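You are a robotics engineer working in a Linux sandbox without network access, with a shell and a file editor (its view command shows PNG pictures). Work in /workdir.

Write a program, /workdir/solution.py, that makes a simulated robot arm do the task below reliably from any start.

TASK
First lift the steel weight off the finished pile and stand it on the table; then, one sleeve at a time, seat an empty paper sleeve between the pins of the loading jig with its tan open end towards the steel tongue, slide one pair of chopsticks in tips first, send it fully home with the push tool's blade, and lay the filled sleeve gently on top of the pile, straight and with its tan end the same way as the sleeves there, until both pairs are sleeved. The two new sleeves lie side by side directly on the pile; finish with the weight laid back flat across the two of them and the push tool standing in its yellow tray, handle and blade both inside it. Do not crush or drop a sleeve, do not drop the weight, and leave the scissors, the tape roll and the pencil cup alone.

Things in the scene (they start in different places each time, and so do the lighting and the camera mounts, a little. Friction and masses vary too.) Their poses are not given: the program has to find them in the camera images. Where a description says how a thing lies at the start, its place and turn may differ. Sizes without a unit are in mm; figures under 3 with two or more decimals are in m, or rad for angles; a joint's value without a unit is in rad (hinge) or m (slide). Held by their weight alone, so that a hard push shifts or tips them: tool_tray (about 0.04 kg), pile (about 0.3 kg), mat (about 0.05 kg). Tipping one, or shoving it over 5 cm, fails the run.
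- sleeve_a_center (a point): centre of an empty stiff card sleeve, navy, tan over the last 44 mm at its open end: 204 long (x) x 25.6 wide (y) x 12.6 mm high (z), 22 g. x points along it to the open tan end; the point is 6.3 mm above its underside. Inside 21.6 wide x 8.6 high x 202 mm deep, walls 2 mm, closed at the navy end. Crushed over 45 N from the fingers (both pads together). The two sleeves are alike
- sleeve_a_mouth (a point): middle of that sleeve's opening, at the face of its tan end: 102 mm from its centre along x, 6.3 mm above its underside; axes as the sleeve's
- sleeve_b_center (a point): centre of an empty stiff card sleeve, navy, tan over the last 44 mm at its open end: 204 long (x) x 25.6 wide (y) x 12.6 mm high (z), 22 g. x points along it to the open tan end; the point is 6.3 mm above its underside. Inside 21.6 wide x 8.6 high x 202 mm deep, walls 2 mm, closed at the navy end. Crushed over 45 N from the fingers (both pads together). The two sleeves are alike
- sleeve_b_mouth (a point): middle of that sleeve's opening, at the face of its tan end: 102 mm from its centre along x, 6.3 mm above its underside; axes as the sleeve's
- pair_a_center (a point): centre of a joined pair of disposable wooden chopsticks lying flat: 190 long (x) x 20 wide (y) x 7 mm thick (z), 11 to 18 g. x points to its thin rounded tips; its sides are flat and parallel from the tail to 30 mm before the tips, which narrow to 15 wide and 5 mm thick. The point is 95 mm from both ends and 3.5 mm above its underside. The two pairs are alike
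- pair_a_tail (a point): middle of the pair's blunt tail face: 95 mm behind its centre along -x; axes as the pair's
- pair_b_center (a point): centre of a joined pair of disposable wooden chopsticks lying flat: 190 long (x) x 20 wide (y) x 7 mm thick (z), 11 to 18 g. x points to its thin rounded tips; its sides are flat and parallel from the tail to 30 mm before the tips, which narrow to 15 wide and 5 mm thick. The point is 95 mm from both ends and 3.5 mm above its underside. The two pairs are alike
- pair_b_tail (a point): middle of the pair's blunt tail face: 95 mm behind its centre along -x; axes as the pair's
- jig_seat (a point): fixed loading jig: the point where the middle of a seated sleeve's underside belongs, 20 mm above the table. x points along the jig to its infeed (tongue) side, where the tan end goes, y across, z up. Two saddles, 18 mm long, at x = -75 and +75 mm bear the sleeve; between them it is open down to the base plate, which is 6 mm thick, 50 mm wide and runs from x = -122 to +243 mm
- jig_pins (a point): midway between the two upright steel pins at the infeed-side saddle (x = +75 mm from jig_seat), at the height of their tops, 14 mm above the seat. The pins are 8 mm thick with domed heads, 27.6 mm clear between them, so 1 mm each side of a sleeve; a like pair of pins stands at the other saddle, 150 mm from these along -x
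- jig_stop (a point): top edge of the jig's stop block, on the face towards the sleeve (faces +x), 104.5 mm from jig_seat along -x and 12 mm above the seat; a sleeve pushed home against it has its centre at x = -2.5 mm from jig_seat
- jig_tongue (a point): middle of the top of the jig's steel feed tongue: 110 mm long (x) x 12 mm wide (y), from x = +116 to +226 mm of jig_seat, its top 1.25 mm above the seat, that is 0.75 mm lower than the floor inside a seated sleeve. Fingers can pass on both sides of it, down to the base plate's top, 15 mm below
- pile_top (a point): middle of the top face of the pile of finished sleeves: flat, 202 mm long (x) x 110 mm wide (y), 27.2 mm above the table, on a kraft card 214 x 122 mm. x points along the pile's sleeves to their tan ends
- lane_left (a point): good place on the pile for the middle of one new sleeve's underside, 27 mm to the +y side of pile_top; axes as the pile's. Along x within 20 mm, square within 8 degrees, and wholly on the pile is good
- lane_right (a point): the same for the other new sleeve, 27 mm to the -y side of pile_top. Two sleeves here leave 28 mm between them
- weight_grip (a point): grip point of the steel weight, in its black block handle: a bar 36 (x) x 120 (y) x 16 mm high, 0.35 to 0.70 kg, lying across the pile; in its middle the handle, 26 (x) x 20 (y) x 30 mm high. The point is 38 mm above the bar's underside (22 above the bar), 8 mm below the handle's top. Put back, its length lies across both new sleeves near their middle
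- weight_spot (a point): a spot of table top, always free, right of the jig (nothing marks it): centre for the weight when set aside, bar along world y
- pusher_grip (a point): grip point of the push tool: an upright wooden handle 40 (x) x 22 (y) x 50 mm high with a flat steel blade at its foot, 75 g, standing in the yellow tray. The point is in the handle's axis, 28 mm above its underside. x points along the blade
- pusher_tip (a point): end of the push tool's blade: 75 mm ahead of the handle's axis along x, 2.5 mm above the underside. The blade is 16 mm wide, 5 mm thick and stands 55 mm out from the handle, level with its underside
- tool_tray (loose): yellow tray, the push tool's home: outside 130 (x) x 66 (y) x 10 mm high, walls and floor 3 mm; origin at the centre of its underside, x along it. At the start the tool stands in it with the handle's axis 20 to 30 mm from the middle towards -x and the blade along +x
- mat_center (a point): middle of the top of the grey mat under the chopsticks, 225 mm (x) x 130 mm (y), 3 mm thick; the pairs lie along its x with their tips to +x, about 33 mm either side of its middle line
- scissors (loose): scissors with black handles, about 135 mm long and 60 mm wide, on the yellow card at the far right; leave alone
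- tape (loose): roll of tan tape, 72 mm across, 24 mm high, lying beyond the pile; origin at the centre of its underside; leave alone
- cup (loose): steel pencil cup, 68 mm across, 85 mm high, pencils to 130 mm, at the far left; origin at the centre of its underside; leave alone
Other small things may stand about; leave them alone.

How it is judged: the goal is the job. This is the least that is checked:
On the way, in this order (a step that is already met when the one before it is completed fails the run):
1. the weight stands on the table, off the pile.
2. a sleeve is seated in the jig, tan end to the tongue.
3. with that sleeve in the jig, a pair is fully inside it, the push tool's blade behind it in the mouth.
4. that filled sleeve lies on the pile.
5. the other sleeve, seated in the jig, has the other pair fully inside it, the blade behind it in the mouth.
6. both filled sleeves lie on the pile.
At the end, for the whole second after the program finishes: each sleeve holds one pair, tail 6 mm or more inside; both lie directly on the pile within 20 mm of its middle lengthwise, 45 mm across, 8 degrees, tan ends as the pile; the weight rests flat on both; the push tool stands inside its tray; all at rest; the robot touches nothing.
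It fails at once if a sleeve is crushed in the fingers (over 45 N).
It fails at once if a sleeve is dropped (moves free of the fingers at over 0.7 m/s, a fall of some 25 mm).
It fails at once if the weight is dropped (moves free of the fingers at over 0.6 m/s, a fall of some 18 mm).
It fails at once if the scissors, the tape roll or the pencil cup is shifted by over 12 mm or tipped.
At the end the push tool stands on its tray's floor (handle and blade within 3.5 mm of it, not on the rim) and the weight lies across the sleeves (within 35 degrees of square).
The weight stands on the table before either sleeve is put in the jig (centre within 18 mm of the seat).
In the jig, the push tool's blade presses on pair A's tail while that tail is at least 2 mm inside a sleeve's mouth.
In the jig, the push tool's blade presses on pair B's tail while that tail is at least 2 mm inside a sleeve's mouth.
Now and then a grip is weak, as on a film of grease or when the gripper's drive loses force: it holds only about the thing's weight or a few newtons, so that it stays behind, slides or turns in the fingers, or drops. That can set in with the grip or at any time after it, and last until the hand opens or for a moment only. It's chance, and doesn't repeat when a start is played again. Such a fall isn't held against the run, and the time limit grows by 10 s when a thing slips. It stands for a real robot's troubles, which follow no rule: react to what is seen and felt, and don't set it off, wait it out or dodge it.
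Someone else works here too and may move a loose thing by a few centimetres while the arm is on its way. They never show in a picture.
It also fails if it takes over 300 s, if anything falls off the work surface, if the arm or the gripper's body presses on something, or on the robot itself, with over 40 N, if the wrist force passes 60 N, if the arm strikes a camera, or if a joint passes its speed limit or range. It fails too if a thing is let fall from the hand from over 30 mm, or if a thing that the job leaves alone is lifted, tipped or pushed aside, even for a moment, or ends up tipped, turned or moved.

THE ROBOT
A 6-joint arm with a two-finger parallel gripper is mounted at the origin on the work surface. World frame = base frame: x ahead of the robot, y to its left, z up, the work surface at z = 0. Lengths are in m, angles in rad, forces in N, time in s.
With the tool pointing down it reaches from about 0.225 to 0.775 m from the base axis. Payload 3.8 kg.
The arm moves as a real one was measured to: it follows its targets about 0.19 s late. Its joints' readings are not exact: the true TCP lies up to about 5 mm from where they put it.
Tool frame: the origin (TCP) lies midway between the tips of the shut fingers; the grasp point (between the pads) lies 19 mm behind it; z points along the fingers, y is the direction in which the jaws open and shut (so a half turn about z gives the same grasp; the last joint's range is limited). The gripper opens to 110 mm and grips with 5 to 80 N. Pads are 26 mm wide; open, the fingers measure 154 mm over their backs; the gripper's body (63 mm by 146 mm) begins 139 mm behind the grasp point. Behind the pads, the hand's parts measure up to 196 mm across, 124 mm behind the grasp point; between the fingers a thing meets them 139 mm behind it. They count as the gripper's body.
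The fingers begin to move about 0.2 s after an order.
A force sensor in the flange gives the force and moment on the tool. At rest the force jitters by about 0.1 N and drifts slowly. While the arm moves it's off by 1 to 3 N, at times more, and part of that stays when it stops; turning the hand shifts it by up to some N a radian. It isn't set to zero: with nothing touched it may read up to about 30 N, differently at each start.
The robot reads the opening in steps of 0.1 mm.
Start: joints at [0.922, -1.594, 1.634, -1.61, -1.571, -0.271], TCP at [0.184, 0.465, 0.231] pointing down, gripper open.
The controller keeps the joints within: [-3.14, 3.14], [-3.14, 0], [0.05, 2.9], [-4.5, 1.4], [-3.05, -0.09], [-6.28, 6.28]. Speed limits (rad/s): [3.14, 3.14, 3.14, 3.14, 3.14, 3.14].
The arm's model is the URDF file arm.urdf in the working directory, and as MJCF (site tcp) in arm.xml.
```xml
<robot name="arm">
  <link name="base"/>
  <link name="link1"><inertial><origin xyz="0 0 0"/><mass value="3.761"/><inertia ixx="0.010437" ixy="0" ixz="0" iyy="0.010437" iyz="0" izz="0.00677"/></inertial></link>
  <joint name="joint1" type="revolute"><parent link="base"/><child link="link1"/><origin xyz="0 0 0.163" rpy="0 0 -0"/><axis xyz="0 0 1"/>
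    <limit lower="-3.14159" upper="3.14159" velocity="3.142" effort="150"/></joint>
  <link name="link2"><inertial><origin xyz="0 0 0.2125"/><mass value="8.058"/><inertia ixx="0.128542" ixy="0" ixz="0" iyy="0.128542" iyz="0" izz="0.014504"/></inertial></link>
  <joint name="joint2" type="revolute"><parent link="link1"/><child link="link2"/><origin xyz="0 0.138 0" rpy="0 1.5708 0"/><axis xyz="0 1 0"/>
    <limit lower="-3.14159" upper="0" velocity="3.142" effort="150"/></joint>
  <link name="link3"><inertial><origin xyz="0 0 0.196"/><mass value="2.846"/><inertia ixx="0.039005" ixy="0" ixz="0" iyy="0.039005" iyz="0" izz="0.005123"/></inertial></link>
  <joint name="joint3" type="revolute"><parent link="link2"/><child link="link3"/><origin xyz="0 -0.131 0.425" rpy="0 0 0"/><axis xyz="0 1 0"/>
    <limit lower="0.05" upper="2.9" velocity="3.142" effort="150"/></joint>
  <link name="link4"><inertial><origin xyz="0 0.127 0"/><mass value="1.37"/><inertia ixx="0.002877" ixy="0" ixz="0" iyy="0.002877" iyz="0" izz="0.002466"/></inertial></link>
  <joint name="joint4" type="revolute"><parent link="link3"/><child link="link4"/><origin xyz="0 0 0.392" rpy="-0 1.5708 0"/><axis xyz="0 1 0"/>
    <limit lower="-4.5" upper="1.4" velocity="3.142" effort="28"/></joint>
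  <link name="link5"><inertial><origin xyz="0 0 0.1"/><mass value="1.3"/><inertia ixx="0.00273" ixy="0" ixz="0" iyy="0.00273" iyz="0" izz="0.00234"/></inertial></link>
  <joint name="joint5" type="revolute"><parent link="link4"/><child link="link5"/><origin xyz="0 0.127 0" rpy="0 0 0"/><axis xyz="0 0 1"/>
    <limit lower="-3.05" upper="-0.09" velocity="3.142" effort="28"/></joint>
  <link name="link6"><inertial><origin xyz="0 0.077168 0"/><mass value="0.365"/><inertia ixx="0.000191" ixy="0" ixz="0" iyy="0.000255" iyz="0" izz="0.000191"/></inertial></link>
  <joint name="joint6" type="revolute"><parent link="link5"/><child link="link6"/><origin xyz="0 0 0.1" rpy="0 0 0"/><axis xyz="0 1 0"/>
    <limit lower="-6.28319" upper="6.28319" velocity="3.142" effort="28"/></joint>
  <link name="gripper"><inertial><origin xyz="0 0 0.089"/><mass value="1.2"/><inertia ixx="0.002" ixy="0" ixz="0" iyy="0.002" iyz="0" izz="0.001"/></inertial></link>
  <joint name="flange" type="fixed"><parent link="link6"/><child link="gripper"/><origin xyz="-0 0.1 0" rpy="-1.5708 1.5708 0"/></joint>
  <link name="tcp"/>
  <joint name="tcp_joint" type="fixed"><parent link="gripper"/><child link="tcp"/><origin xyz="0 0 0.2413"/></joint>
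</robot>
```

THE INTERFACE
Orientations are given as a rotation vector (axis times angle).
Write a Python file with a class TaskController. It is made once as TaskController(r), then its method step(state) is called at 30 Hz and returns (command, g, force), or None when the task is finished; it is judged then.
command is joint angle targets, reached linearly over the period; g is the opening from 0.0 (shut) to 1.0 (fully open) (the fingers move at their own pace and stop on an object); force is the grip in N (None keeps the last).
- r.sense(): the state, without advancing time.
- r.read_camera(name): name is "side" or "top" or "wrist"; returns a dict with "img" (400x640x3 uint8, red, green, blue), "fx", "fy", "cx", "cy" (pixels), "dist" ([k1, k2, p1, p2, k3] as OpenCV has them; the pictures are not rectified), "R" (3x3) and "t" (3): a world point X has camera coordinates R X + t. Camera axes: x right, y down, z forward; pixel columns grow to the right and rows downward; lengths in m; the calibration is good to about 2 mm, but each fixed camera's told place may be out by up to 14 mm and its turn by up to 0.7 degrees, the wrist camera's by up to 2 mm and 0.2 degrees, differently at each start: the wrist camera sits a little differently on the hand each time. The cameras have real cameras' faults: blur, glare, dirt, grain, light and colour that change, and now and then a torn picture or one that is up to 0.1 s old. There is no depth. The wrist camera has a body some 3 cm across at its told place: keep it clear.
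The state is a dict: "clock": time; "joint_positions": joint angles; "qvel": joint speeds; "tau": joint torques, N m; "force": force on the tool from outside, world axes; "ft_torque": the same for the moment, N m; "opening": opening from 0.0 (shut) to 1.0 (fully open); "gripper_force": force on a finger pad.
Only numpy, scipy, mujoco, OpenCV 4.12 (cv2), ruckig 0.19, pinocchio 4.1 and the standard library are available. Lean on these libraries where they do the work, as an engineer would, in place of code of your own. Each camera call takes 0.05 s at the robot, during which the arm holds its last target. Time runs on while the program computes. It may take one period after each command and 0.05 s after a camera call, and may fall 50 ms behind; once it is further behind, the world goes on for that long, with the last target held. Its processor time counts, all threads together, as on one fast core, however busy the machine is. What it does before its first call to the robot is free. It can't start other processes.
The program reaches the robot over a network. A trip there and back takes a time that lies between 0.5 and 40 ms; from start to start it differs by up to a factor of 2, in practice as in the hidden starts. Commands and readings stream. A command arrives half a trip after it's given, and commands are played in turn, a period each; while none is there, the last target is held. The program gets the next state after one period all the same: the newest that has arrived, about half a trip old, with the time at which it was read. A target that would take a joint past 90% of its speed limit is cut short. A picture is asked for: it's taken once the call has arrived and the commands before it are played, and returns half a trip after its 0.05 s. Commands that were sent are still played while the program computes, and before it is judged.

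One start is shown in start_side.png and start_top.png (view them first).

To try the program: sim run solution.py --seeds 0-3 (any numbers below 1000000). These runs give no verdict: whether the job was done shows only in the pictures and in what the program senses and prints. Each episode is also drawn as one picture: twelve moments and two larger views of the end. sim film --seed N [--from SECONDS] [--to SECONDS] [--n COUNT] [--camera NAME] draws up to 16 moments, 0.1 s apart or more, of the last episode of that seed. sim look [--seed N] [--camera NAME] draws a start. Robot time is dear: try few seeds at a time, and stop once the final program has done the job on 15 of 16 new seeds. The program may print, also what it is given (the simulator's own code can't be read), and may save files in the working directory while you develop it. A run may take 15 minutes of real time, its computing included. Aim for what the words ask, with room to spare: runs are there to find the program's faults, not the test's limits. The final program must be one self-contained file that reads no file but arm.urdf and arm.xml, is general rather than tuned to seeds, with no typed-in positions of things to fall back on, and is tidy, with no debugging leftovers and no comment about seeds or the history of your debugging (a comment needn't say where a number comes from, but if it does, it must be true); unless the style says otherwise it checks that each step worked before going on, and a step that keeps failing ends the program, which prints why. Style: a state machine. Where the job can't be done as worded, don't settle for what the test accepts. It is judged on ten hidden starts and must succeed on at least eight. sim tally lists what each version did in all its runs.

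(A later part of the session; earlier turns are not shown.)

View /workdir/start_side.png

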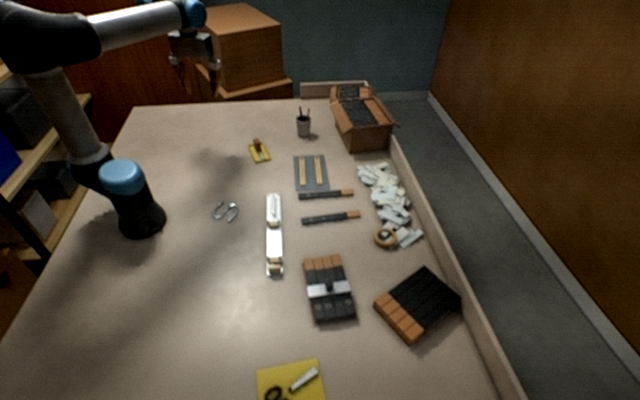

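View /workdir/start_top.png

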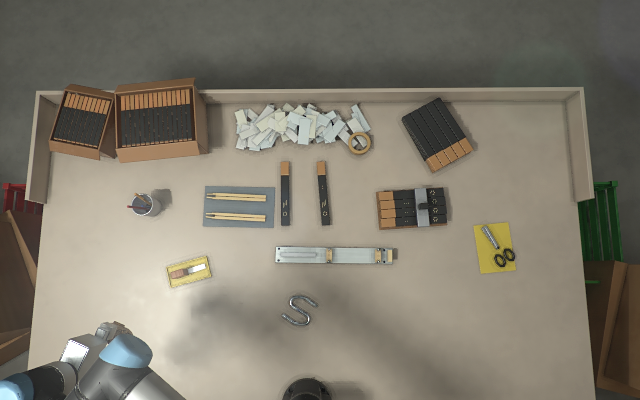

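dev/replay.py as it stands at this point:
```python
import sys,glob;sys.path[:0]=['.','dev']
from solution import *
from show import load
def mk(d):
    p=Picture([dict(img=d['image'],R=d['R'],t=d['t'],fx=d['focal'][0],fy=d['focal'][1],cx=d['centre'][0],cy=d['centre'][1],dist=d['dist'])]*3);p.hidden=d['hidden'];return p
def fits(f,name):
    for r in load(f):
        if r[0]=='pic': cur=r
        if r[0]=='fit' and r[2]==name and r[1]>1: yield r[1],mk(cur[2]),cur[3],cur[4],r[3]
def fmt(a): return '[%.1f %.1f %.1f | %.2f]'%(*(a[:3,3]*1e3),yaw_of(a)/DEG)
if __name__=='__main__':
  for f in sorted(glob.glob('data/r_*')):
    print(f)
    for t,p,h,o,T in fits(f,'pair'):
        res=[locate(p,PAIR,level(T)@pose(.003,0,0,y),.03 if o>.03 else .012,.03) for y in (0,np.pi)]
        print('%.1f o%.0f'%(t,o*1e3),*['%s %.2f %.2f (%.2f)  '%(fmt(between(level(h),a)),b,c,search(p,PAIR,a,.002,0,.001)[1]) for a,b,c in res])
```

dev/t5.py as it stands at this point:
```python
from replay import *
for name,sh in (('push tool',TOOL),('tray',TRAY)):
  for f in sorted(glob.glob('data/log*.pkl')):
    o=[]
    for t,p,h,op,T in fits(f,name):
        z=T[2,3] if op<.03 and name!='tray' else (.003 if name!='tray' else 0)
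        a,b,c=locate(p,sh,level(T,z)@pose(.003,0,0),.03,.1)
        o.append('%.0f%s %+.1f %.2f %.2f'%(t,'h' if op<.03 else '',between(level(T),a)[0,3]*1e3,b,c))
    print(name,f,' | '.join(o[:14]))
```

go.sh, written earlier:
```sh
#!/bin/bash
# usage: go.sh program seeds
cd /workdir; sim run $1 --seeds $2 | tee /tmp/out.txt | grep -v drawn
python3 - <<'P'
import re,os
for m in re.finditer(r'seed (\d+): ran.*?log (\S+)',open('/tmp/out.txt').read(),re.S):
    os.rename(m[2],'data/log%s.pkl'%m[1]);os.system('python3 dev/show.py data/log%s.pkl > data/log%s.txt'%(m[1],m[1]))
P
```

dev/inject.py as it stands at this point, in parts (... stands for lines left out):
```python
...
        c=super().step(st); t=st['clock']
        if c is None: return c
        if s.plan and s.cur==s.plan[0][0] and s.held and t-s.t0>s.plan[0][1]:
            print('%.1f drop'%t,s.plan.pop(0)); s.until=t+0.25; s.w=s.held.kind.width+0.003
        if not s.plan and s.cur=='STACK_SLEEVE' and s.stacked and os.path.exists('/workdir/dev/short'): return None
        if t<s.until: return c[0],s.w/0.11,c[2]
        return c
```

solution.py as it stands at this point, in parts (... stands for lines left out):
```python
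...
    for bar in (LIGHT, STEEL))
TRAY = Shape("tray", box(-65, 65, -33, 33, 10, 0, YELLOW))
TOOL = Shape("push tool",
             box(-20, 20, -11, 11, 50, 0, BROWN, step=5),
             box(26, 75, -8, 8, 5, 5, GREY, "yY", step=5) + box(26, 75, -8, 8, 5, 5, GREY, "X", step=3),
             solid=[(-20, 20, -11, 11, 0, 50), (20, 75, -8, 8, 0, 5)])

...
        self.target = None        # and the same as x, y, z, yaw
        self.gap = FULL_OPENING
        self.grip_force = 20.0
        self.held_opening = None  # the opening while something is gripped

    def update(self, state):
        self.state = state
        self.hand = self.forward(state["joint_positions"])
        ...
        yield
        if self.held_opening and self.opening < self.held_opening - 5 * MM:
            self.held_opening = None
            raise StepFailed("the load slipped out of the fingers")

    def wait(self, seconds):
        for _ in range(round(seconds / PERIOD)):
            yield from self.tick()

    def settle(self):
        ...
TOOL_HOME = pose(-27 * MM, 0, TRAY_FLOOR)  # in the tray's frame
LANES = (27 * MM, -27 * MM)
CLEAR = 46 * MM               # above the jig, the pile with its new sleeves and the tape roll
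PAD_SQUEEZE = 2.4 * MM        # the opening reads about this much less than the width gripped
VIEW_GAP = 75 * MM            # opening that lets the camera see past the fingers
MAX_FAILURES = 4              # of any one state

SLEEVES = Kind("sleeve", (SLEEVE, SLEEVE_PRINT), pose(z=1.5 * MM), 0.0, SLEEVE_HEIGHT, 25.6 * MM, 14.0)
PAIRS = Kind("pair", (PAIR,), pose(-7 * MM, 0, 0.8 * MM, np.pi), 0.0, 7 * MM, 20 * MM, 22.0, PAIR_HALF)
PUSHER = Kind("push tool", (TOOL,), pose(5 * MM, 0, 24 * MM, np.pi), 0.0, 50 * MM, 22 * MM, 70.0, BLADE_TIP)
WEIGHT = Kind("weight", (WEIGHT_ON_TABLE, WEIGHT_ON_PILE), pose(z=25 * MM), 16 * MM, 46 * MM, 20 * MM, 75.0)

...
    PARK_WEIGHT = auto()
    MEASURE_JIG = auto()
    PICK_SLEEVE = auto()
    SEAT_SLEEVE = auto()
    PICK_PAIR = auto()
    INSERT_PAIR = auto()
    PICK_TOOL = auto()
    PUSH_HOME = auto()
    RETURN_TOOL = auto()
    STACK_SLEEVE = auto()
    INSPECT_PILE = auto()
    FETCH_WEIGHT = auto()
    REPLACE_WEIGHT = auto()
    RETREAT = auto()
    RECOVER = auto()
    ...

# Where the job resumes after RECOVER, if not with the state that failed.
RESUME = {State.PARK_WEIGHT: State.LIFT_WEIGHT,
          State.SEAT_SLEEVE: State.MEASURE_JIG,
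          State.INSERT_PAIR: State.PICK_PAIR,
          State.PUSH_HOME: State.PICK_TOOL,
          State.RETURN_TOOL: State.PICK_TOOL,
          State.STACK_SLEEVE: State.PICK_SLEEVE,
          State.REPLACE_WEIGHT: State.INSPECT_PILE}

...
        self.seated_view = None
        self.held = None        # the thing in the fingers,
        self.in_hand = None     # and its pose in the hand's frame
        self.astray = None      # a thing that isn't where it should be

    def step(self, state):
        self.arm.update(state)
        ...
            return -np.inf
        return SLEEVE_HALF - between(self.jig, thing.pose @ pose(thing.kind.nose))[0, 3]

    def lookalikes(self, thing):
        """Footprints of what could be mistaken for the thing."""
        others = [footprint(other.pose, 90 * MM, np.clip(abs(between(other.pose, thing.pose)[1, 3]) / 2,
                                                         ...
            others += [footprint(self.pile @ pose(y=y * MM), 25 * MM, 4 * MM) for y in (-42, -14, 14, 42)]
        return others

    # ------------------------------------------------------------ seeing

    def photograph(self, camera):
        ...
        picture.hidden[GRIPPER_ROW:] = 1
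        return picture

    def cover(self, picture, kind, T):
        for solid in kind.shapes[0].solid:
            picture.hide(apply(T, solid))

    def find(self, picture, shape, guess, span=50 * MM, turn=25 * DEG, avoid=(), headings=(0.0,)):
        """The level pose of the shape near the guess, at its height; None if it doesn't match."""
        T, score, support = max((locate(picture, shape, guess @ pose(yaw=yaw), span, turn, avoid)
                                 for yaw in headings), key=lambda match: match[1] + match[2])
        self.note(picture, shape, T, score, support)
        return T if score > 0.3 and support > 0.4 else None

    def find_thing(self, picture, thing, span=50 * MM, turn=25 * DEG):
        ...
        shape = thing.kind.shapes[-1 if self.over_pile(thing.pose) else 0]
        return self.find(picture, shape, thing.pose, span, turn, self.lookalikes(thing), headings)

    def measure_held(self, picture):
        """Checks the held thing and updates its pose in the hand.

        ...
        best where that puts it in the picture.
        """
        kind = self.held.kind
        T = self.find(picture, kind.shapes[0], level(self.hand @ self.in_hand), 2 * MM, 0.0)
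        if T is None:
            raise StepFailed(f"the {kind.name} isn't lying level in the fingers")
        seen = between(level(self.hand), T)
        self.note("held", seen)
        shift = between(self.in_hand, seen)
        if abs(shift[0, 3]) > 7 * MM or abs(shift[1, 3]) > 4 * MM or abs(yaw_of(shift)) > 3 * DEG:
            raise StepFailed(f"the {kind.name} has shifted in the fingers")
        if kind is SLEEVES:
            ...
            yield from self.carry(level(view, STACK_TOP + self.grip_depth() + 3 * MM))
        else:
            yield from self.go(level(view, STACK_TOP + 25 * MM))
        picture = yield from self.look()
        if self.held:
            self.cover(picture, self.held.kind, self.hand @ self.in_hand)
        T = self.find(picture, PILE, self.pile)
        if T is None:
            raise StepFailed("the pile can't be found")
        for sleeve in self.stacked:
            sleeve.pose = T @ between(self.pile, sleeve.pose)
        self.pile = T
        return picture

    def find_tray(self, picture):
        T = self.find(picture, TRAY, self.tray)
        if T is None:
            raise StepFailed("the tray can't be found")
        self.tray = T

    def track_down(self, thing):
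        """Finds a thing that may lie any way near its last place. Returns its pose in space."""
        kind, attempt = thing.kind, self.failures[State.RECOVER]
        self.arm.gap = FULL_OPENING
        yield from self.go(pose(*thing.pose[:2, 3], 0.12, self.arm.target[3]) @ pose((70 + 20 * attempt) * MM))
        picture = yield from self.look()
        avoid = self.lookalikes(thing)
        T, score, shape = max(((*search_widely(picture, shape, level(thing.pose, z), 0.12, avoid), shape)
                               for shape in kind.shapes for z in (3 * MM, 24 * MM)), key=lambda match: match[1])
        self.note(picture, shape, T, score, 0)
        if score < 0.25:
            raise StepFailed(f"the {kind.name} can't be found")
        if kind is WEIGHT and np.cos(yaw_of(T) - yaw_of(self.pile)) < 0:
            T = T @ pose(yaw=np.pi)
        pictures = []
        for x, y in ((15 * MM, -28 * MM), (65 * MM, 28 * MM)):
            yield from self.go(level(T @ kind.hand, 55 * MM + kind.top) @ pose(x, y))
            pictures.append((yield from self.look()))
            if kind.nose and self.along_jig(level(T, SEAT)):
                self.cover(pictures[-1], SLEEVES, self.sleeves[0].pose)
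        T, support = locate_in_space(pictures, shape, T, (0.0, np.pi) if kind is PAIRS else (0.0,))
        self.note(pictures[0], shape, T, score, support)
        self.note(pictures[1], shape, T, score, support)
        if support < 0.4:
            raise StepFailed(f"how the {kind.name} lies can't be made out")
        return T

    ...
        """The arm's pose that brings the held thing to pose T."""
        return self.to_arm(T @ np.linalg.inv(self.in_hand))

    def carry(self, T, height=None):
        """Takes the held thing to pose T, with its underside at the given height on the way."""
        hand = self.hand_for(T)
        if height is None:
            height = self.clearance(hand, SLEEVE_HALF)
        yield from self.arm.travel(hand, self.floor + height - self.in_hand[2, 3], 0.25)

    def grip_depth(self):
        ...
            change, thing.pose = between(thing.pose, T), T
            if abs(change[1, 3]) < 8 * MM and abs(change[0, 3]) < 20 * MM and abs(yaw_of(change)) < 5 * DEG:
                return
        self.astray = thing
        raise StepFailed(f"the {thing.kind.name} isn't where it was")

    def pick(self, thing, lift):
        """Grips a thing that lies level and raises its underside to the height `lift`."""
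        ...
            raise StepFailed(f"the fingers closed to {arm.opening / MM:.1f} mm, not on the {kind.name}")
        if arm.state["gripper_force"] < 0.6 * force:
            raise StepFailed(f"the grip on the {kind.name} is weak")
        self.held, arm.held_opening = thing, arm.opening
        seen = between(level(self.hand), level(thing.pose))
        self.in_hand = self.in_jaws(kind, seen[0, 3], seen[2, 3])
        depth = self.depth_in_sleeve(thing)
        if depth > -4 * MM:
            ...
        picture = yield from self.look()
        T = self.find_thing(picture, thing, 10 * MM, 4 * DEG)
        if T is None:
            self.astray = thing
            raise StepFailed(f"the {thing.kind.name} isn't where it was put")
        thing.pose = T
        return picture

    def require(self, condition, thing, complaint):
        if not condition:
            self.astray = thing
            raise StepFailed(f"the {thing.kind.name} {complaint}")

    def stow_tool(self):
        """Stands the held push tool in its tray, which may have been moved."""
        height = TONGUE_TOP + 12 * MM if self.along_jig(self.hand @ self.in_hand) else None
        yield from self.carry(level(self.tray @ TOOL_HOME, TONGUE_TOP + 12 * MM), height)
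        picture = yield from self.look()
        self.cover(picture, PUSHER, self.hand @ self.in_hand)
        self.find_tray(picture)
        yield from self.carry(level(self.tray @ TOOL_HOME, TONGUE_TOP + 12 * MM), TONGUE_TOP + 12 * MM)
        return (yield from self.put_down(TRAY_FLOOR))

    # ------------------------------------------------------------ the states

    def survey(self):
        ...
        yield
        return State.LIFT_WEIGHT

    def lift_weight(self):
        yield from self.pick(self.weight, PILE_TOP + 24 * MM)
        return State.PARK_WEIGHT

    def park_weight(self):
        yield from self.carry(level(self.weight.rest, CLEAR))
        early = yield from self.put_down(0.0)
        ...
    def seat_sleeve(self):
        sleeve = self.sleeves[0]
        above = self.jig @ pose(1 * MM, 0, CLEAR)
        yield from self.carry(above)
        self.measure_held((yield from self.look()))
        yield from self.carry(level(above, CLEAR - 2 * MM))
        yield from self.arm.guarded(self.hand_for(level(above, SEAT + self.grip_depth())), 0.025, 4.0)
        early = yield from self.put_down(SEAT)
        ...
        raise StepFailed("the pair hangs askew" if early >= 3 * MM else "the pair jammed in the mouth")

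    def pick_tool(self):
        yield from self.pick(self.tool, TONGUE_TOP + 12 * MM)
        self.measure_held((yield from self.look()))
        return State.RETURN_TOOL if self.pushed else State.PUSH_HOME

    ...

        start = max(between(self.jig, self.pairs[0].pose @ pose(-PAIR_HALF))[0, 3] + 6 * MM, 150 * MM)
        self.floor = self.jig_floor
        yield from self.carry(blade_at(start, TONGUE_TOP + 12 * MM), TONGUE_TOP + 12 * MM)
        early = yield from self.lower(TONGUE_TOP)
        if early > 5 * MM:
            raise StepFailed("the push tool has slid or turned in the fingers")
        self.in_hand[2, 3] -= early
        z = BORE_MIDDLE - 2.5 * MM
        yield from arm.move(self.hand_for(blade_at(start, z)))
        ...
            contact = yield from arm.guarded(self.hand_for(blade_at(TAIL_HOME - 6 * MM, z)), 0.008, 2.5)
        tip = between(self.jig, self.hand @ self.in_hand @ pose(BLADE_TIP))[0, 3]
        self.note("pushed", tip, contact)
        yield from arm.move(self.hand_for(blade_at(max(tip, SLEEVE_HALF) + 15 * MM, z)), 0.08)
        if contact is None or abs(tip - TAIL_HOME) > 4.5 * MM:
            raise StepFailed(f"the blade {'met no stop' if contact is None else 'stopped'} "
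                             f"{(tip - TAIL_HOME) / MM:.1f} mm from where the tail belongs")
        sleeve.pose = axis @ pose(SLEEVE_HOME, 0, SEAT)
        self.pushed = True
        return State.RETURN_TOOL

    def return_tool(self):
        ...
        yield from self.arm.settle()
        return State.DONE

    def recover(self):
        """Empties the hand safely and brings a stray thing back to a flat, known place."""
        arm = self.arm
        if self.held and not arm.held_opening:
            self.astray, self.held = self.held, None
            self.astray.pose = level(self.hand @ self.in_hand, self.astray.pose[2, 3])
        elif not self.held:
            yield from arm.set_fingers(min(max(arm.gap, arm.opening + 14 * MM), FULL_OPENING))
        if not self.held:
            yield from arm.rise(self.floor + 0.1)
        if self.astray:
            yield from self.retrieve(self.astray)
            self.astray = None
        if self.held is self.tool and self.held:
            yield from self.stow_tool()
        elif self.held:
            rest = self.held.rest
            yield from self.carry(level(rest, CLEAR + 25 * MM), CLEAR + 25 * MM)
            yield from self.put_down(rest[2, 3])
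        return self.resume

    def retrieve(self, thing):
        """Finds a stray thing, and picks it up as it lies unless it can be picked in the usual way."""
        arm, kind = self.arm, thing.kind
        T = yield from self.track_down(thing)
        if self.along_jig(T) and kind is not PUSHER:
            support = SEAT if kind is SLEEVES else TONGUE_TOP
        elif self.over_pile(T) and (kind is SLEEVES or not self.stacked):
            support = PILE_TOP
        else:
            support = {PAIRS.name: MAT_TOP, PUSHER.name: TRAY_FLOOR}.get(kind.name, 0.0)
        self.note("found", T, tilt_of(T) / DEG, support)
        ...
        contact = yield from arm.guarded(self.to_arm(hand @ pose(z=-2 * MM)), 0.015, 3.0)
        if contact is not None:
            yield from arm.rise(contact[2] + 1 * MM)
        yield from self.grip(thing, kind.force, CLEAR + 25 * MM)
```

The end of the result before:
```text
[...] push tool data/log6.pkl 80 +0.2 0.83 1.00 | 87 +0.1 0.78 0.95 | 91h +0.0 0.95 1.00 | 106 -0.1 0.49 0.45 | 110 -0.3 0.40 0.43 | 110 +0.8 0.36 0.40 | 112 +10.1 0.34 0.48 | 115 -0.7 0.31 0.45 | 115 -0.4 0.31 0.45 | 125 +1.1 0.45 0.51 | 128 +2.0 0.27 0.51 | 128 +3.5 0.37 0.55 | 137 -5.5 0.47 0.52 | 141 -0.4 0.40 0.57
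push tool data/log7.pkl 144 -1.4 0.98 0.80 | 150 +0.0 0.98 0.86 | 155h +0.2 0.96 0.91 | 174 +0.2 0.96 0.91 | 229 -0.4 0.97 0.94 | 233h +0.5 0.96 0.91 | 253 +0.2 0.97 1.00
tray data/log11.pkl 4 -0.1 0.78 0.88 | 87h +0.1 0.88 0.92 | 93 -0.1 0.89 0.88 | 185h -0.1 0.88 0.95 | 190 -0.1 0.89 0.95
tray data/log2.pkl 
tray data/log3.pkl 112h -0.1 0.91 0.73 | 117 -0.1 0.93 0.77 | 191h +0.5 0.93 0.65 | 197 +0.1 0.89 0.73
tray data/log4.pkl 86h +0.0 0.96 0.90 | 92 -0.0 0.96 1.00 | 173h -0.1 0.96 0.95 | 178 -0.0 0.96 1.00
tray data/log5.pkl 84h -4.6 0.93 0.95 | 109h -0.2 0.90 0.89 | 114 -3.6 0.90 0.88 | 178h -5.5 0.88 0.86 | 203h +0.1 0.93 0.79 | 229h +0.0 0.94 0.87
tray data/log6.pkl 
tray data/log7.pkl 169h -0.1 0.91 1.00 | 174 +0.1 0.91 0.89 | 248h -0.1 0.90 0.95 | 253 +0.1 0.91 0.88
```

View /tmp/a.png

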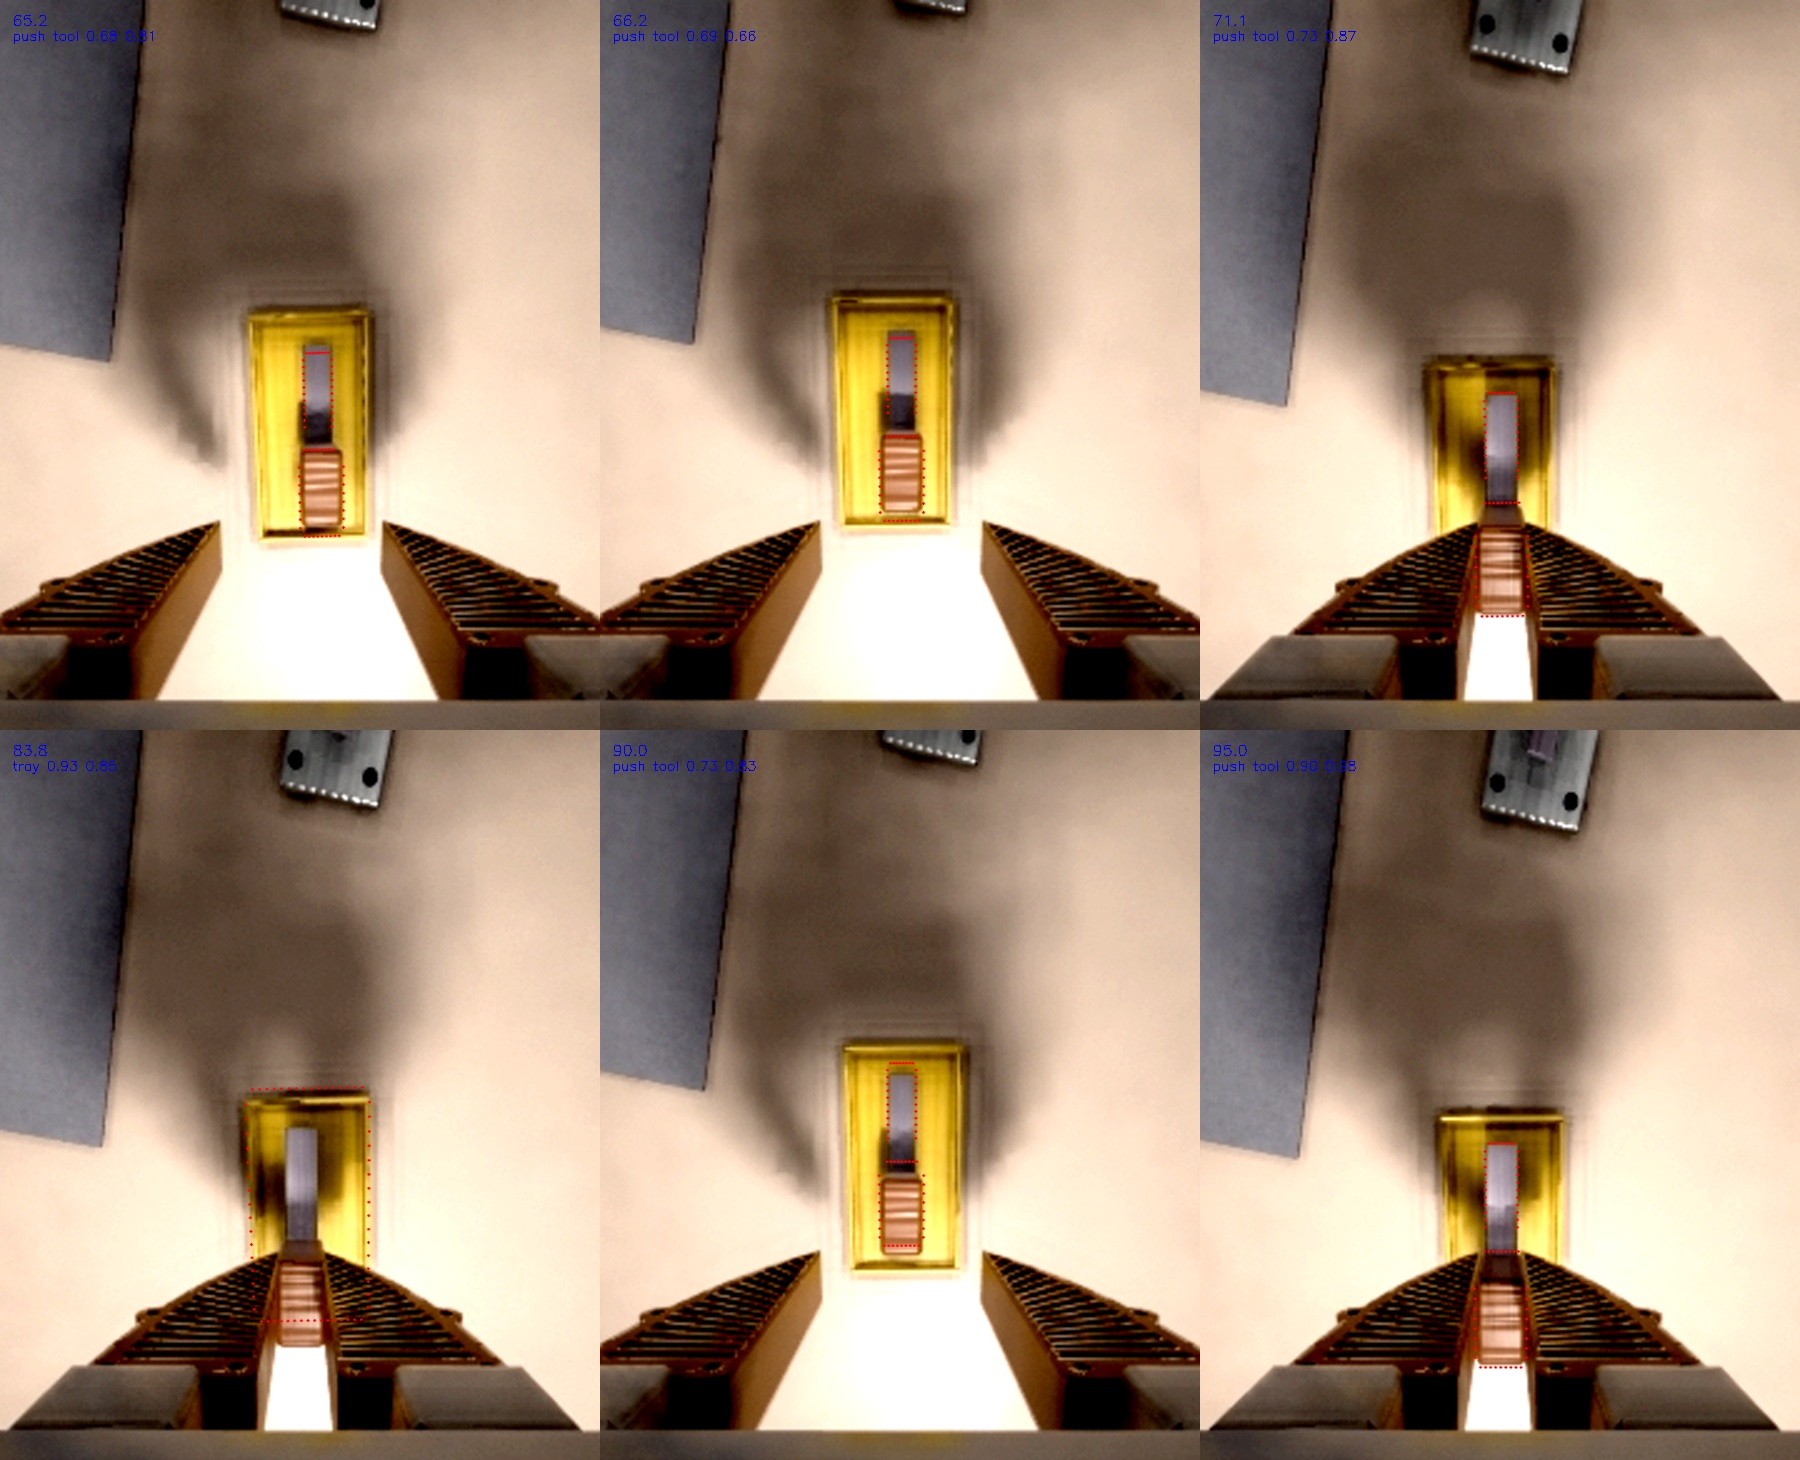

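```bash
cd /workdir; cat > dev/t6.py <<'E'
from replay import *
np.set_printoptions(precision=2,suppress=True,linewidth=200)
t,p,h,op,T=next(fits('data/log5.pkl','push tool'))
T=level(T,.003)
for dx in range(-4,10):
    A=T@pose(dx*MM);o,J,w=edge_offsets(p,TOOL,A,4.0);m=np.abs(TOOL.normal[:,0])>.5
    print(dx,'%.2f %.2f'%(search(p,TOOL,A,0,0,.001)[1],search(p,TOOL,A,0,0,.002)[1]),o[m][::3],w[m][::3],'->%.1f'%(between(T,refine([p],TOOL,A)[0])[0,3]*1e3))
u=p.project(apply(T,np.array([[.075,0,.005]])))[0].astype(int);print(p.image[u[1]-8:u[1]+6,u[0]])
E
PYTHONPATH=dev:$PYTHONPATH python3 dev/t6.py
```

```text
-4 0.34 0.52 [-2.82 -2.96 -2.76  2.76  2.76  2.92 -3.35 -3.54  0.1  -0.88] [1. 1. 1. 1. 1. 1. 0. 0. 0. 0.] ->-0.0
-3 0.34 0.63 [-2.06 -2.2  -1.98  2.11  2.08  2.27 -4.14  1.08  1.04 -1.62] [1. 1. 1. 1. 1. 1. 0. 0. 0. 0.] ->-0.0
-2 0.44 0.80 [-1.31 -1.45 -1.26  1.43  1.41  1.57 -4.25 -4.25 -1.39 -2.45] [1. 1. 1. 1. 1. 1. 0. 0. 0. 0.] ->-0.0
-1 0.75 0.88 [-0.55 -0.69 -0.48  0.76  0.74  0.91  3.76  3.6   3.54  3.8 ] [1. 1. 1. 1. 1. 1. 1. 1. 1. 1.] ->-0.0
0 0.85 0.91 [0.19 0.05 0.24 0.09 0.06 0.26 2.99 2.85 2.8  3.07] [1. 1. 1. 1. 1. 1. 1. 1. 1. 1.] ->-0.0
1 0.92 0.91 [ 0.96  0.81  1.02 -0.58 -0.6  -0.44  2.33  2.11  2.06  2.36] [1. 1. 1. 1. 1. 1. 1. 1. 1. 1.] ->-0.0
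2 0.78 0.90 [ 1.69  1.56  1.75 -1.26 -1.27 -1.09  1.53  1.38  1.32  1.59] [1. 1. 1. 1. 1. 1. 1. 1. 1. 1.] ->-0.0
3 0.54 0.79 [ 2.47  2.32  2.53 -1.91 -1.96 -1.76  0.8   0.63  0.58  0.88] [1. 1. 1. 1. 1. 1. 1. 1. 1. 1.] ->-0.0
4 0.45 0.58 [ 3.22  3.07  3.28 -2.6  -2.62 -2.46  0.05 -0.1  -0.17  0.13] [1. 1. 1. 1. 1. 1. 1. 1. 1. 1.] ->-0.0
5 0.48 0.50 [ 3.98  3.84  4.05 -3.27 -3.3  -3.11 -0.64 -0.85 -0.91 -0.62] [1. 1. 1. 1. 1. 1. 1. 1. 1. 1.] ->-0.0
6 0.57 0.52 [ 0.09 -3.09 -3.25 -3.94 -3.98  1.03 -1.44 -1.59 -1.65 -1.36] [1. 1. 1. 1. 1. 1. 1. 1. 1. 1.] ->5.0
7 0.64 0.58 [-2.49 -2.27 -2.5   1.84  2.2   0.42 -2.18 -2.34 -2.4  -2.11] [1.   1.   1.   0.53 1.   1.   1.   1.   1.   1.  ] ->9.9
8 0.58 0.66 [-1.71 -1.57 -1.74  1.15  1.51 -0.2  -2.92 -3.09 -3.15 -2.85] [1.   1.   1.   0.55 1.   1.   1.   1.   1.   1.  ] ->9.9
9 0.71 0.81 [-0.88 -0.75 -0.97  0.5   0.82 -1.   -3.63 -3.84 -3.89 -3.6 ] [1.   1.   1.   0.55 1.   1.   1.   1.   1.   1.  ] ->9.9
[[68 50  2]
 [67 50  2]
 [56 39  0]
 [43 27  0]
 [39 25  0]
 [33 22  0]
 [35 27 17]
 [37 30 27]
 [35 30 33]
 [37 31 35]
 [37 33 37]
 [38 33 37]
 [38 33 37]
 [39 34 37]]
```

```bash
cd /workdir; python3 - <<'E'
s=open('solution.py').read()
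def rep(a,b,n=1):
    global s
    assert s.count(a)>=1,a
    s=s.replace(a,b)
rep('''GREY, "X", step=3)''','''GREY, "X", step=1.2)''')
rep('''box(-20, 20, -11, 11, 50, 0, BROWN, step=5)''','''box(-20, 20, -11, 11, 50, 0, BROWN, "yY", step=4) + box(-20, 20, -11, 11, 50, 0, BROWN, "xX")''')
rep("def measure_held(self, picture):","def measure_held(self, picture, span=8 * MM):")
rep("level(self.hand @ self.in_hand), 2 * MM, 0.0)","level(self.hand @ self.in_hand), span, 0.0)")
rep("abs(shift[0, 3]) > 7 * MM","abs(shift[0, 3]) > 11 * MM")
rep('''        picture = yield from self.look()
        self.measure_held(picture)
        T = self.find(picture, SLEEVE''','''        picture = yield from self.look()
        self.measure_held(picture, 1 * MM)
        T = self.find(picture, SLEEVE''')
rep('''        yield from self.carry(above)
        self.measure_held((yield from self.look()))
''','''        yield from self.carry(above)
        self.measure_held((yield from self.look()), 1 * MM)
''')
# weak-grip watch for the tool
rep('''        self.held_opening = None  # the opening while something is gripped
''','''        self.held_opening = None  # the opening while something is gripped
        self.least_force = 0.0    # a grip weaker than this stops the arm
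''')
rep('''            raise StepFailed("the load slipped out of the fingers")
''','''            raise StepFailed("the load slipped out of the fingers")
        if self.held_opening and self.state["gripper_force"] < self.least_force:
            self.least_force = 0.0
            raise StepFailed("the grip has gone weak")
''')
rep('''        self.held, arm.held_opening = thing, arm.opening
''','''        self.held, arm.held_opening = thing, arm.opening
        arm.least_force = 0.3 * force if kind is PUSHER else 0.0  # sliding, it would stay in the fingers and drag
''')
rep("pose(5 * MM, 0, 24 * MM, np.pi)","pose(3 * MM, 0, 12 * MM, np.pi)")
rep('''    def carry(self, T, height=None):''','''    def carry(self, T, height=None, speed=0.25):''')
rep("self.floor + height - self.in_hand[2, 3], 0.25)","self.floor + height - self.in_hand[2, 3], speed)")
a=s.index('    def stow_tool');b=s.index('    # ------------------------------------------------------------ the states')
s=s[:a]+'''    def stow_tool(self):
        """Stands the held push tool in its tray, which may have been moved. Returns as `lower` does."""
        height = self.arm.target[2] - self.floor + self.in_hand[2, 3]
        yield from self.carry(level(self.tray @ TOOL_HOME, TOOL_CARRY), max(height, TOOL_CARRY), TOOL_SPEED)
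        picture = yield from self.look()
        self.cover(picture, PUSHER, self.hand @ self.in_hand)
        self.find_tray(picture)
        yield from self.carry(level(self.tray @ TOOL_HOME, TOOL_CARRY), TOOL_CARRY, TOOL_SPEED)
        return (yield from self.put_down(TRAY_FLOOR))

'''+s[b:]
rep('''LANES = ''','''TOOL_CARRY = 18 * MM          # just over the tray's rim: a tool that slips can't topple
TOOL_SPEED = 0.12
JIG_END = 250 * MM            # jig x just beyond its base plate
LANES = ''')
rep('''        yield from self.pick(self.tool, TONGUE_TOP + 12 * MM)
''','''        yield from self.pick(self.tool, TOOL_CARRY)
''')
rep('''        yield from self.carry(blade_at(start, TONGUE_TOP + 12 * MM), TONGUE_TOP + 12 * MM)
        early = yield from self.lower(TONGUE_TOP)
''','''        yield from self.carry(blade_at(JIG_END, TONGUE_TOP + 6 * MM), TOOL_CARRY, TOOL_SPEED)
        if (yield from arm.guarded(self.hand_for(blade_at(start, TONGUE_TOP + 6 * MM)), 0.035, 5.0)) is not None:
            yield from arm.move(self.hand_for(blade_at(JIG_END, TONGUE_TOP + 6 * MM)), TOOL_SPEED)
            raise StepFailed("the blade ran into the tongue")
        early = yield from self.lower(TONGUE_TOP)
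''')
rep('''        if early > 5 * MM:
            raise StepFailed("the push tool has slid or turned in the fingers")
''','')
rep('''        yield from arm.move(self.hand_for(blade_at(max(tip, SLEEVE_HALF) + 15 * MM, z)), 0.08)
        if contact is None or abs(tip - TAIL_HOME) > 4.5 * MM:
            raise StepFailed(f"the blade {'met no stop' if contact is None else 'stopped'} "
                             f"{(tip - TAIL_HOME) / MM:.1f} mm from where the tail belongs")
        sleeve.pose = axis @ pose(SLEEVE_HOME, 0, SEAT)
        self.pushed = True
''','''        self.pushed = contact is not None and abs(tip - TAIL_HOME) < 4.5 * MM
        if self.pushed:
            sleeve.pose = axis @ pose(SLEEVE_HOME, 0, SEAT)
        yield from arm.move(self.hand_for(blade_at(JIG_END, z)), TOOL_SPEED)
        if not self.pushed:
            raise StepFailed(f"the blade {'met no stop' if contact is None else 'stopped'} "
                             f"{(tip - TAIL_HOME) / MM:.1f} mm from where the tail belongs")
''')
# tracking
a=s.index('        picture = yield from self.look()\n        avoid = self.lookalikes');b=s.index('        if kind is WEIGHT and np.cos')
s=s[:a]+'''        picture = yield from self.look()
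        if kind is SLEEVES:
            T = self.find(picture, SLEEVE_PRINT, level(self.pile, PILE_TOP), 60 * MM, 30 * DEG,
                          self.lookalikes(thing), least=0.45)
            if T is not None and self.over_pile(T):
                return T
            picture.hide(apply(self.pile, corners(-107, 107, -58, 58, 0, 27.2)))
        for other in self.others(thing):
            self.cover(picture, kind, other.pose, margin=6)
        shapes = kind.shapes if kind is WEIGHT else kind.shapes[:1]
        T, score, shape = max(((*search_widely(picture, shape, level(self.lost_at, z), 0.12), shape)
                               for shape in shapes for z in (3 * MM, 24 * MM)), key=lambda match: match[1])
        self.note(picture, shape, T, score, 0)
        if score < 0.3:
            raise StepFailed(f"the {kind.name} can't be found")
'''+s[b:]
rep("pose(*thing.pose[:2, 3], 0.12, self.arm.target[3])","pose(*self.lost_at[:2, 3], 0.12, self.arm.target[3])")
rep("        if support < 0.4:\n            raise StepFailed(f\"how","        if support < 0.6:\n            raise StepFailed(f\"how")
rep("avoid=(), headings=(0.0,)):","avoid=(), headings=(0.0,), least=0.3):")
rep("score > 0.3 and support > 0.4","score > least and support > 0.4")
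rep('''    def cover(self, picture, kind, T):
        for solid in kind.shapes[0].solid:
            picture.hide(apply(T, solid))''','''    def cover(self, picture, kind, T, margin=3):
        for solid in kind.shapes[0].solid:
            picture.hide(apply(T, solid), margin)''')
a=s.index('    def lookalikes');b=s.index('    # ------------------------------------------------------------ seeing')
s=s[:a]+'''    def others(self, thing):
        return [other for other in self.sleeves + self.pairs + self.stacked
                if other.kind is thing.kind and other is not thing]

    def lookalikes(self, thing):
        """Footprints of what could be mistaken for the thing: its twin, and the pile's own sleeves."""
        twins = [footprint(other.pose, 90 * MM, min(abs(between(other.pose, thing.pose)[1, 3]) / 2, 30 * MM))
                 for other in self.others(thing)]
        return twins + [footprint(self.pile @ pose(y=y * MM), 25 * MM, 4 * MM)
                        for y in (-42, -14, 14, 42) if thing.kind is SLEEVES]

'''+s[b:]
rep('''        self.astray = None      # a thing that isn't where it should be
''','''        self.astray = None      # a thing that isn't where it should be,
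        self.lost_at = None     # and where it was last
''')
rep('''        self.astray = thing
        raise StepFailed(f"the {thing.kind.name} isn't where it was")
''','''        self.require(False, thing, "isn't where it was")
''')
rep('''        if T is None:
            self.astray = thing
            raise StepFailed(f"the {thing.kind.name} isn't where it was put")
''','''        self.require(T is not None, thing, "isn't where it was put")
''')
rep('''        if not condition:
            self.astray = thing
''','''        """Fails the step, with the thing counted as astray, unless the condition holds."""
        if not condition:
            self.astray, self.lost_at = thing, thing.pose
''')
a=s.index('    def recover(self)');b=s.index('    def retrieve(')
s=s[:a]+'''    def recover(self):
        """Empties the hand safely and brings a stray thing back to a flat, known place."""
        arm = self.arm
        if self.held and not arm.held_opening:
            self.astray, self.lost_at, self.held = self.held, self.hand @ self.in_hand, None
        elif self.held and self.held is self.tool and not arm.least_force:
            yield from self.stand_tool()
        elif not self.held and arm.gap == 0.0:
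            yield from arm.set_fingers(arm.opening + 14 * MM)
        if not self.held:
            yield from arm.rise(self.floor + STACK_TOP + 20 * MM)
        if self.astray:
            yield from self.retrieve(self.astray)
            self.astray = None
        if self.held and self.held is self.tool:
            yield from self.stow_tool()
        elif self.held:
            yield from self.carry(level(self.held.rest, HIGH), HIGH)
            yield from self.put_down(self.held.rest[2, 3])
        return self.resume

    def stand_tool(self):
        """Lets a weakly held tool slide down between the fingers until it stands, then lets go."""
        self.astray, self.lost_at, self.held = self.tool, self.hand @ self.in_hand, None
        yield from self.arm.settle()
        yield from self.arm.set_fingers(PUSHER.width + 1 * MM)
        yield from self.arm.set_fingers(PUSHER.width + 14 * MM)
        yield from self.arm.rise(self.floor + 0.1)

'''+s[b:]
rep("yield from self.grip(thing, kind.force, CLEAR + 25 * MM)","yield from self.grip(thing, kind.force, CLEAR if kind is PUSHER else HIGH)")
rep("PAD_SQUEEZE =","HIGH = CLEAR + 20 * MM        # the same for a load that may hang askew\nPAD_SQUEEZE =")
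rep('''    def lift_weight(self):
''','''    def lift_weight(self):
        if self.weight.pose[2, 3] == 0.0 and np.linalg.norm((self.weight.pose - self.weight.rest)[:2, 3]) < 20 * MM:
            yield from self.approach(self.weight)  # a recovery has parked it
            return State.MEASURE_JIG
''')
open('solution.py','w').write(s)
s=open('dev/inject.py').read()
s=s.replace("        if t<s.until: return","        if t<s.until+0.5 and s.held is s.tool and s.tool: st['gripper_force']=0\n        if t<s.until: return")
s=s.replace("s.w=s.held.kind.width+0.003","s.w=s.held.kind.width+(0.0003 if s.held is s.tool else 0.003)")
open('dev/inject.py','w').write(s)
E
PYTHONPATH=dev:$PYTHONPATH python3 dev/t5.py | grep -E "tool.*log[52]"
cat > dev/plan.json <<'E'
[[["PUSH_HOME",0.6],["RETURN_TOOL",0.3],["STACK_SLEEVE",0.4]],
 [["PUSH_HOME",3.3],["STACK_SLEEVE",0.75],["REPLACE_WEIGHT",0.7]],
 [["INSERT_PAIR",3.6],["PUSH_HOME",10.2],["STACK_SLEEVE",2.2]],
 [["SEAT_SLEEVE",2.6],["INSERT_PAIR",6.0],["REPLACE_WEIGHT",2.8]]]
E
rm -rf data/claim*; time dev/go.sh dev/inject.py 2,5,6,8
```

```text
push tool data/log2.pkl 97 -0.2 0.79 0.96 | 101h -0.1 0.85 0.96 | 104 -3.4 0.53 0.92 | 107 +5.7 0.53 0.76 | 107 +1.3 0.55 0.84 | 108 +3.5 0.51 0.92 | 110 -0.0 0.39 0.84 | 113 +4.8 0.46 0.76 | 113 +0.7 0.57 0.86 | 115 +2.4 0.51 0.89 | 117 +3.7 0.47 0.86 | 120 -0.1 0.47 0.86 | 120 +0.9 0.56 0.85 | 121 +3.0 0.51 0.86
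push tool data/log5.pkl 65 +4.8 0.98 0.82 | 66 +3.5 0.93 0.87 | 71h -0.3 0.99 0.96 | 90 -5.7 0.92 0.91 | 95h -0.0 1.00 0.98 | 114 +0.5 0.98 0.95 | 158 -5.3 0.94 0.92 | 163h -0.1 1.00 1.00 | 184 -0.1 0.93 0.91 | 188h -0.0 0.99 1.00 | 209 +0.2 0.97 0.91 | 214h -0.1 0.99 0.98 | 234 +0.1 0.97 0.91 | 239h -0.1 0.99 1.00
seed 2: stopped at 278.88 s: the program stopped with an error, or used up its computing time (278.88 s, 3.0 s of it while the program computed)
  peaks (forces smoothed over 0.04 s; joint_speed as a share of its limit): {'wrist_N': 16.38, 'joint_speed': 0.69}; upsets: ['sleeve_a was moved 19 mm at 23.2 s']
  printed:
    Traceback (most recent call last):
      File "/workdir/dev/inject.py", line 53, in step
        c=super().step(st); t=st['clock']
      File "/workdir/dev/inject.py", line 32, in step
        if len(s.rows)>=10 or c is None: s.put('rows',np.array(s.rows)); s.rows=[]
                                         ~~~~~^^^^^^^^^^^^^^^^^^^^^^^^^
      File "/workdir/dev/inject.py", line 13, in put
        pickle.dump(rec,s.f); s.f.flush()
                              ~~~~~~~~~^^
    OSError: [Errno 27] File too large
    plan [['INSERT_PAIR', 3.6], ['PUSH_HOME', 10.2], ['STACK_SLEEVE', 2.2]]
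    log data/r_3092_28014.pkl
    53.4 drop ['INSERT_PAIR', 3.6]
      54.1 s  INSERT_PAIR failed: the load slipped out of the fingers
    95.6 drop ['PUSH_HOME', 10.2]
      95.8 s  PUSH_HOME failed: the grip has gone weak
     102.0 s  RECOVER failed: how the push tool lies can't be made out
    157.6 drop ['STACK_SLEEVE', 2.2]
     158.1 s  STACK_SLEEVE failed: the load slipped out of the fingers
     166.4 s  PICK_SLEEVE failed: the sleeve has shifted in the fingers
     235.4 s  PICK_TOOL failed: the grip on the push tool is weak
    Traceback (most recent call last):
      File "/workdir/dev/inject.py", line 29, in step
        try: c=super().step(st)
               ~~~~~~~~~~~~^^^^
      File "solution.py", line 681, in step
        next(self.machine)
        ~~~~^^^^^^^^^^^^^^
      File "solution.py", line 691, in run
        state = yield from getattr(self, state.name.lower())()
                ^^^^^^^^^^^^^^^^^^^^^^^^^^^^^^^^^^^^^^^^^^^^^^
      File "solution.py", line 1218, in inspect_pile
        picture = yield from self.find_pile()
                  ^^^^^^^^^^^^^^^^^^^^^^^^^^^
      File "solution.py", line 821, in find_pile
        T = self.find(picture, PILE, self.pile)
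      File "solution.py", line 780, in find
        self.note(picture, shape, T, score, support)
        ~~~~~~~~~^^^^^^^^^^^^^^^^^^^^^^^^^^^^^^^^^^^
      File "/workdir/dev/inject.py", line 19, in note
        s.last=p; s.put('pic',t,{k:v for k,v in p.__dict__.items() if k!='linear'},s.hand,s.arm.opening)
                  ~~~~~^^^^^^^^^^^^^^^^^^^^^^^^^^^^^^^^^^^^^^^^^^^^^^^^^^^^^^^^^^^^^^^^^^^^^^^^^^^^^^^^^
      File "/workdir/dev/inject.py", line 13, in put
        pickle.dump(rec,s.f); s.f.flush()
        ~~~~~~~~~~~^^^^^^^^^
    OSError: [Errno 27] File too large
    Exception ignored in: <_io.BufferedWriter name='data/r_3092_28014.pkl'>
    OSError: [Errno 27] File too large
seed 5: ran (289.62 s, 2.07 s of it while the program computed)
  peaks (forces smoothed over 0.04 s; joint_speed as a share of its limit): {'wrist_N': 22.32, 'joint_speed': 0.65}
  printed:
    plan [['PUSH_HOME', 3.3], ['STACK_SLEEVE', 0.75], ['REPLACE_WEIGHT', 0.7]]
    log data/r_15971_28018.pkl
    74.4 drop ['PUSH_HOME', 3.3]
      74.6 s  PUSH_HOME failed: the grip has gone weak
    131.0 drop ['STACK_SLEEVE', 0.75]
     131.5 s  STACK_SLEEVE failed: the load slipped out of the fingers
     139.6 s  PICK_SLEEVE failed: the sleeve isn't lying level in the fingers
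    251.3 drop ['REPLACE_WEIGHT', 0.7]
     251.8 s  REPLACE_WEIGHT failed: the load slipped out of the fingers
     288.3 s  the job is done
seed 6: stopped at 242.55 s: the program stopped with an error, or used up its computing time (242.55 s, 2.98 s of it while the program computed)
  peaks (forces smoothed over 0.04 s; joint_speed as a share of its limit): {'wrist_N': 16.99, 'joint_speed': 0.7}
  printed:
    Traceback (most recent call last):
      File "/workdir/dev/inject.py", line 53, in step
        c=super().step(st); t=st['clock']
      File "/workdir/dev/inject.py", line 32, in step
        if len(s.rows)>=10 or c is None: s.put('rows',np.array(s.rows)); s.rows=[]
                                         ~~~~~^^^^^^^^^^^^^^^^^^^^^^^^^
      File "/workdir/dev/inject.py", line 13, in put
        pickle.dump(rec,s.f); s.f.flush()
                              ~~~~~~~~~^^
    OSError: [Errno 27] File too large
    plan [['PUSH_HOME', 0.6], ['RETURN_TOOL', 0.3], ['STACK_SLEEVE', 0.4]]
    log data/r_38137_28019.pkl
      69.4 s  PICK_TOOL failed: the grip on the push tool is weak
    77.7 drop ['PUSH_HOME', 0.6]
      77.9 s  PUSH_HOME failed: the grip has gone weak
    119.6 drop ['RETURN_TOOL', 0.3]
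     119.9 s  RETURN_TOOL failed: the grip has gone weak
     127.3 s  RECOVER failed: how the push tool lies can't be made out
     132.6 s  RECOVER failed: how the push tool lies can't be made out
     159.8 s  PICK_SLEEVE failed: the grip on the sleeve is weak
    166.6 drop ['STACK_SLEEVE', 0.4]
     167.1 s  STACK_SLEEVE failed: the load slipped out of the fingers
     174.3 s  PICK_SLEEVE failed: the sleeve isn't where it was
     175.7 s  RECOVER failed: the place is out of reach
     176.8 s  RECOVER failed: the place is out of reach
     183.1 s  PICK_SLEEVE failed: the sleeve isn't where it was
    Traceback (most recent call last):
      File "/workdir/dev/inject.py", line 29, in step
        try: c=super().step(st)
               ~~~~~~~~~~~~^^^^
      File "solution.py", line 681, in step
        next(self.machine)
        ~~~~^^^^^^^^^^^^^^
      File "solution.py", line 691, in run
        state = yield from getattr(self, state.name.lower())()
                ^^^^^^^^^^^^^^^^^^^^^^^^^^^^^^^^^^^^^^^^^^^^^^
      File "solution.py", line 1204, in stack_sleeve
        yield from self.find_pile()
      File "solution.py", line 821, in find_pile
        T = self.find(picture, PILE, self.pile)
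      File "solution.py", line 780, in find
        self.note(picture, shape, T, score, support)
        ~~~~~~~~~^^^^^^^^^^^^^^^^^^^^^^^^^^^^^^^^^^^
      File "/workdir/dev/inject.py", line 19, in note
        s.last=p; s.put('pic',t,{k:v for k,v in p.__dict__.items() if k!='linear'},s.hand,s.arm.opening)
                  ~~~~~^^^^^^^^^^^^^^^^^^^^^^^^^^^^^^^^^^^^^^^^^^^^^^^^^^^^^^^^^^^^^^^^^^^^^^^^^^^^^^^^^
      File "/workdir/dev/inject.py", line 13, in put
        pickle.dump(rec,s.f); s.f.flush()
        ~~~~~~~~~~~^^^^^^^^^
    OSError: [Errno 27] File too large
    Exception ignored in: <_io.BufferedWriter name='data/r_38137_28019.pkl'>
    OSError: [Errno 27] File too large
seed 8: ran (251.95 s, 2.14 s of it while the program computed)
  peaks (forces smoothed over 0.04 s; joint_speed as a share of its limit): {'wrist_N': 10.65, 'joint_speed': 0.65}; upsets: ['sleeve_a was moved 16 mm at 4.3 s']
  printed:
    plan [['SEAT_SLEEVE', 2.6], ['INSERT_PAIR', 6.0], ['REPLACE_WEIGHT', 2.8]]
    log data/r_2316_28017.pkl
    35.1 drop ['SEAT_SLEEVE', 2.6]
      35.7 s  SEAT_SLEEVE failed: the load slipped out of the fingers
    71.2 drop ['INSERT_PAIR', 6.0]
    213.6 drop ['REPLACE_WEIGHT', 2.8]
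     214.2 s  REPLACE_WEIGHT failed: the load slipped out of the fingers
     250.6 s  the job is done
4 run

real	4m44.888s
user	0m0.887s
sys	0m0.123s
```

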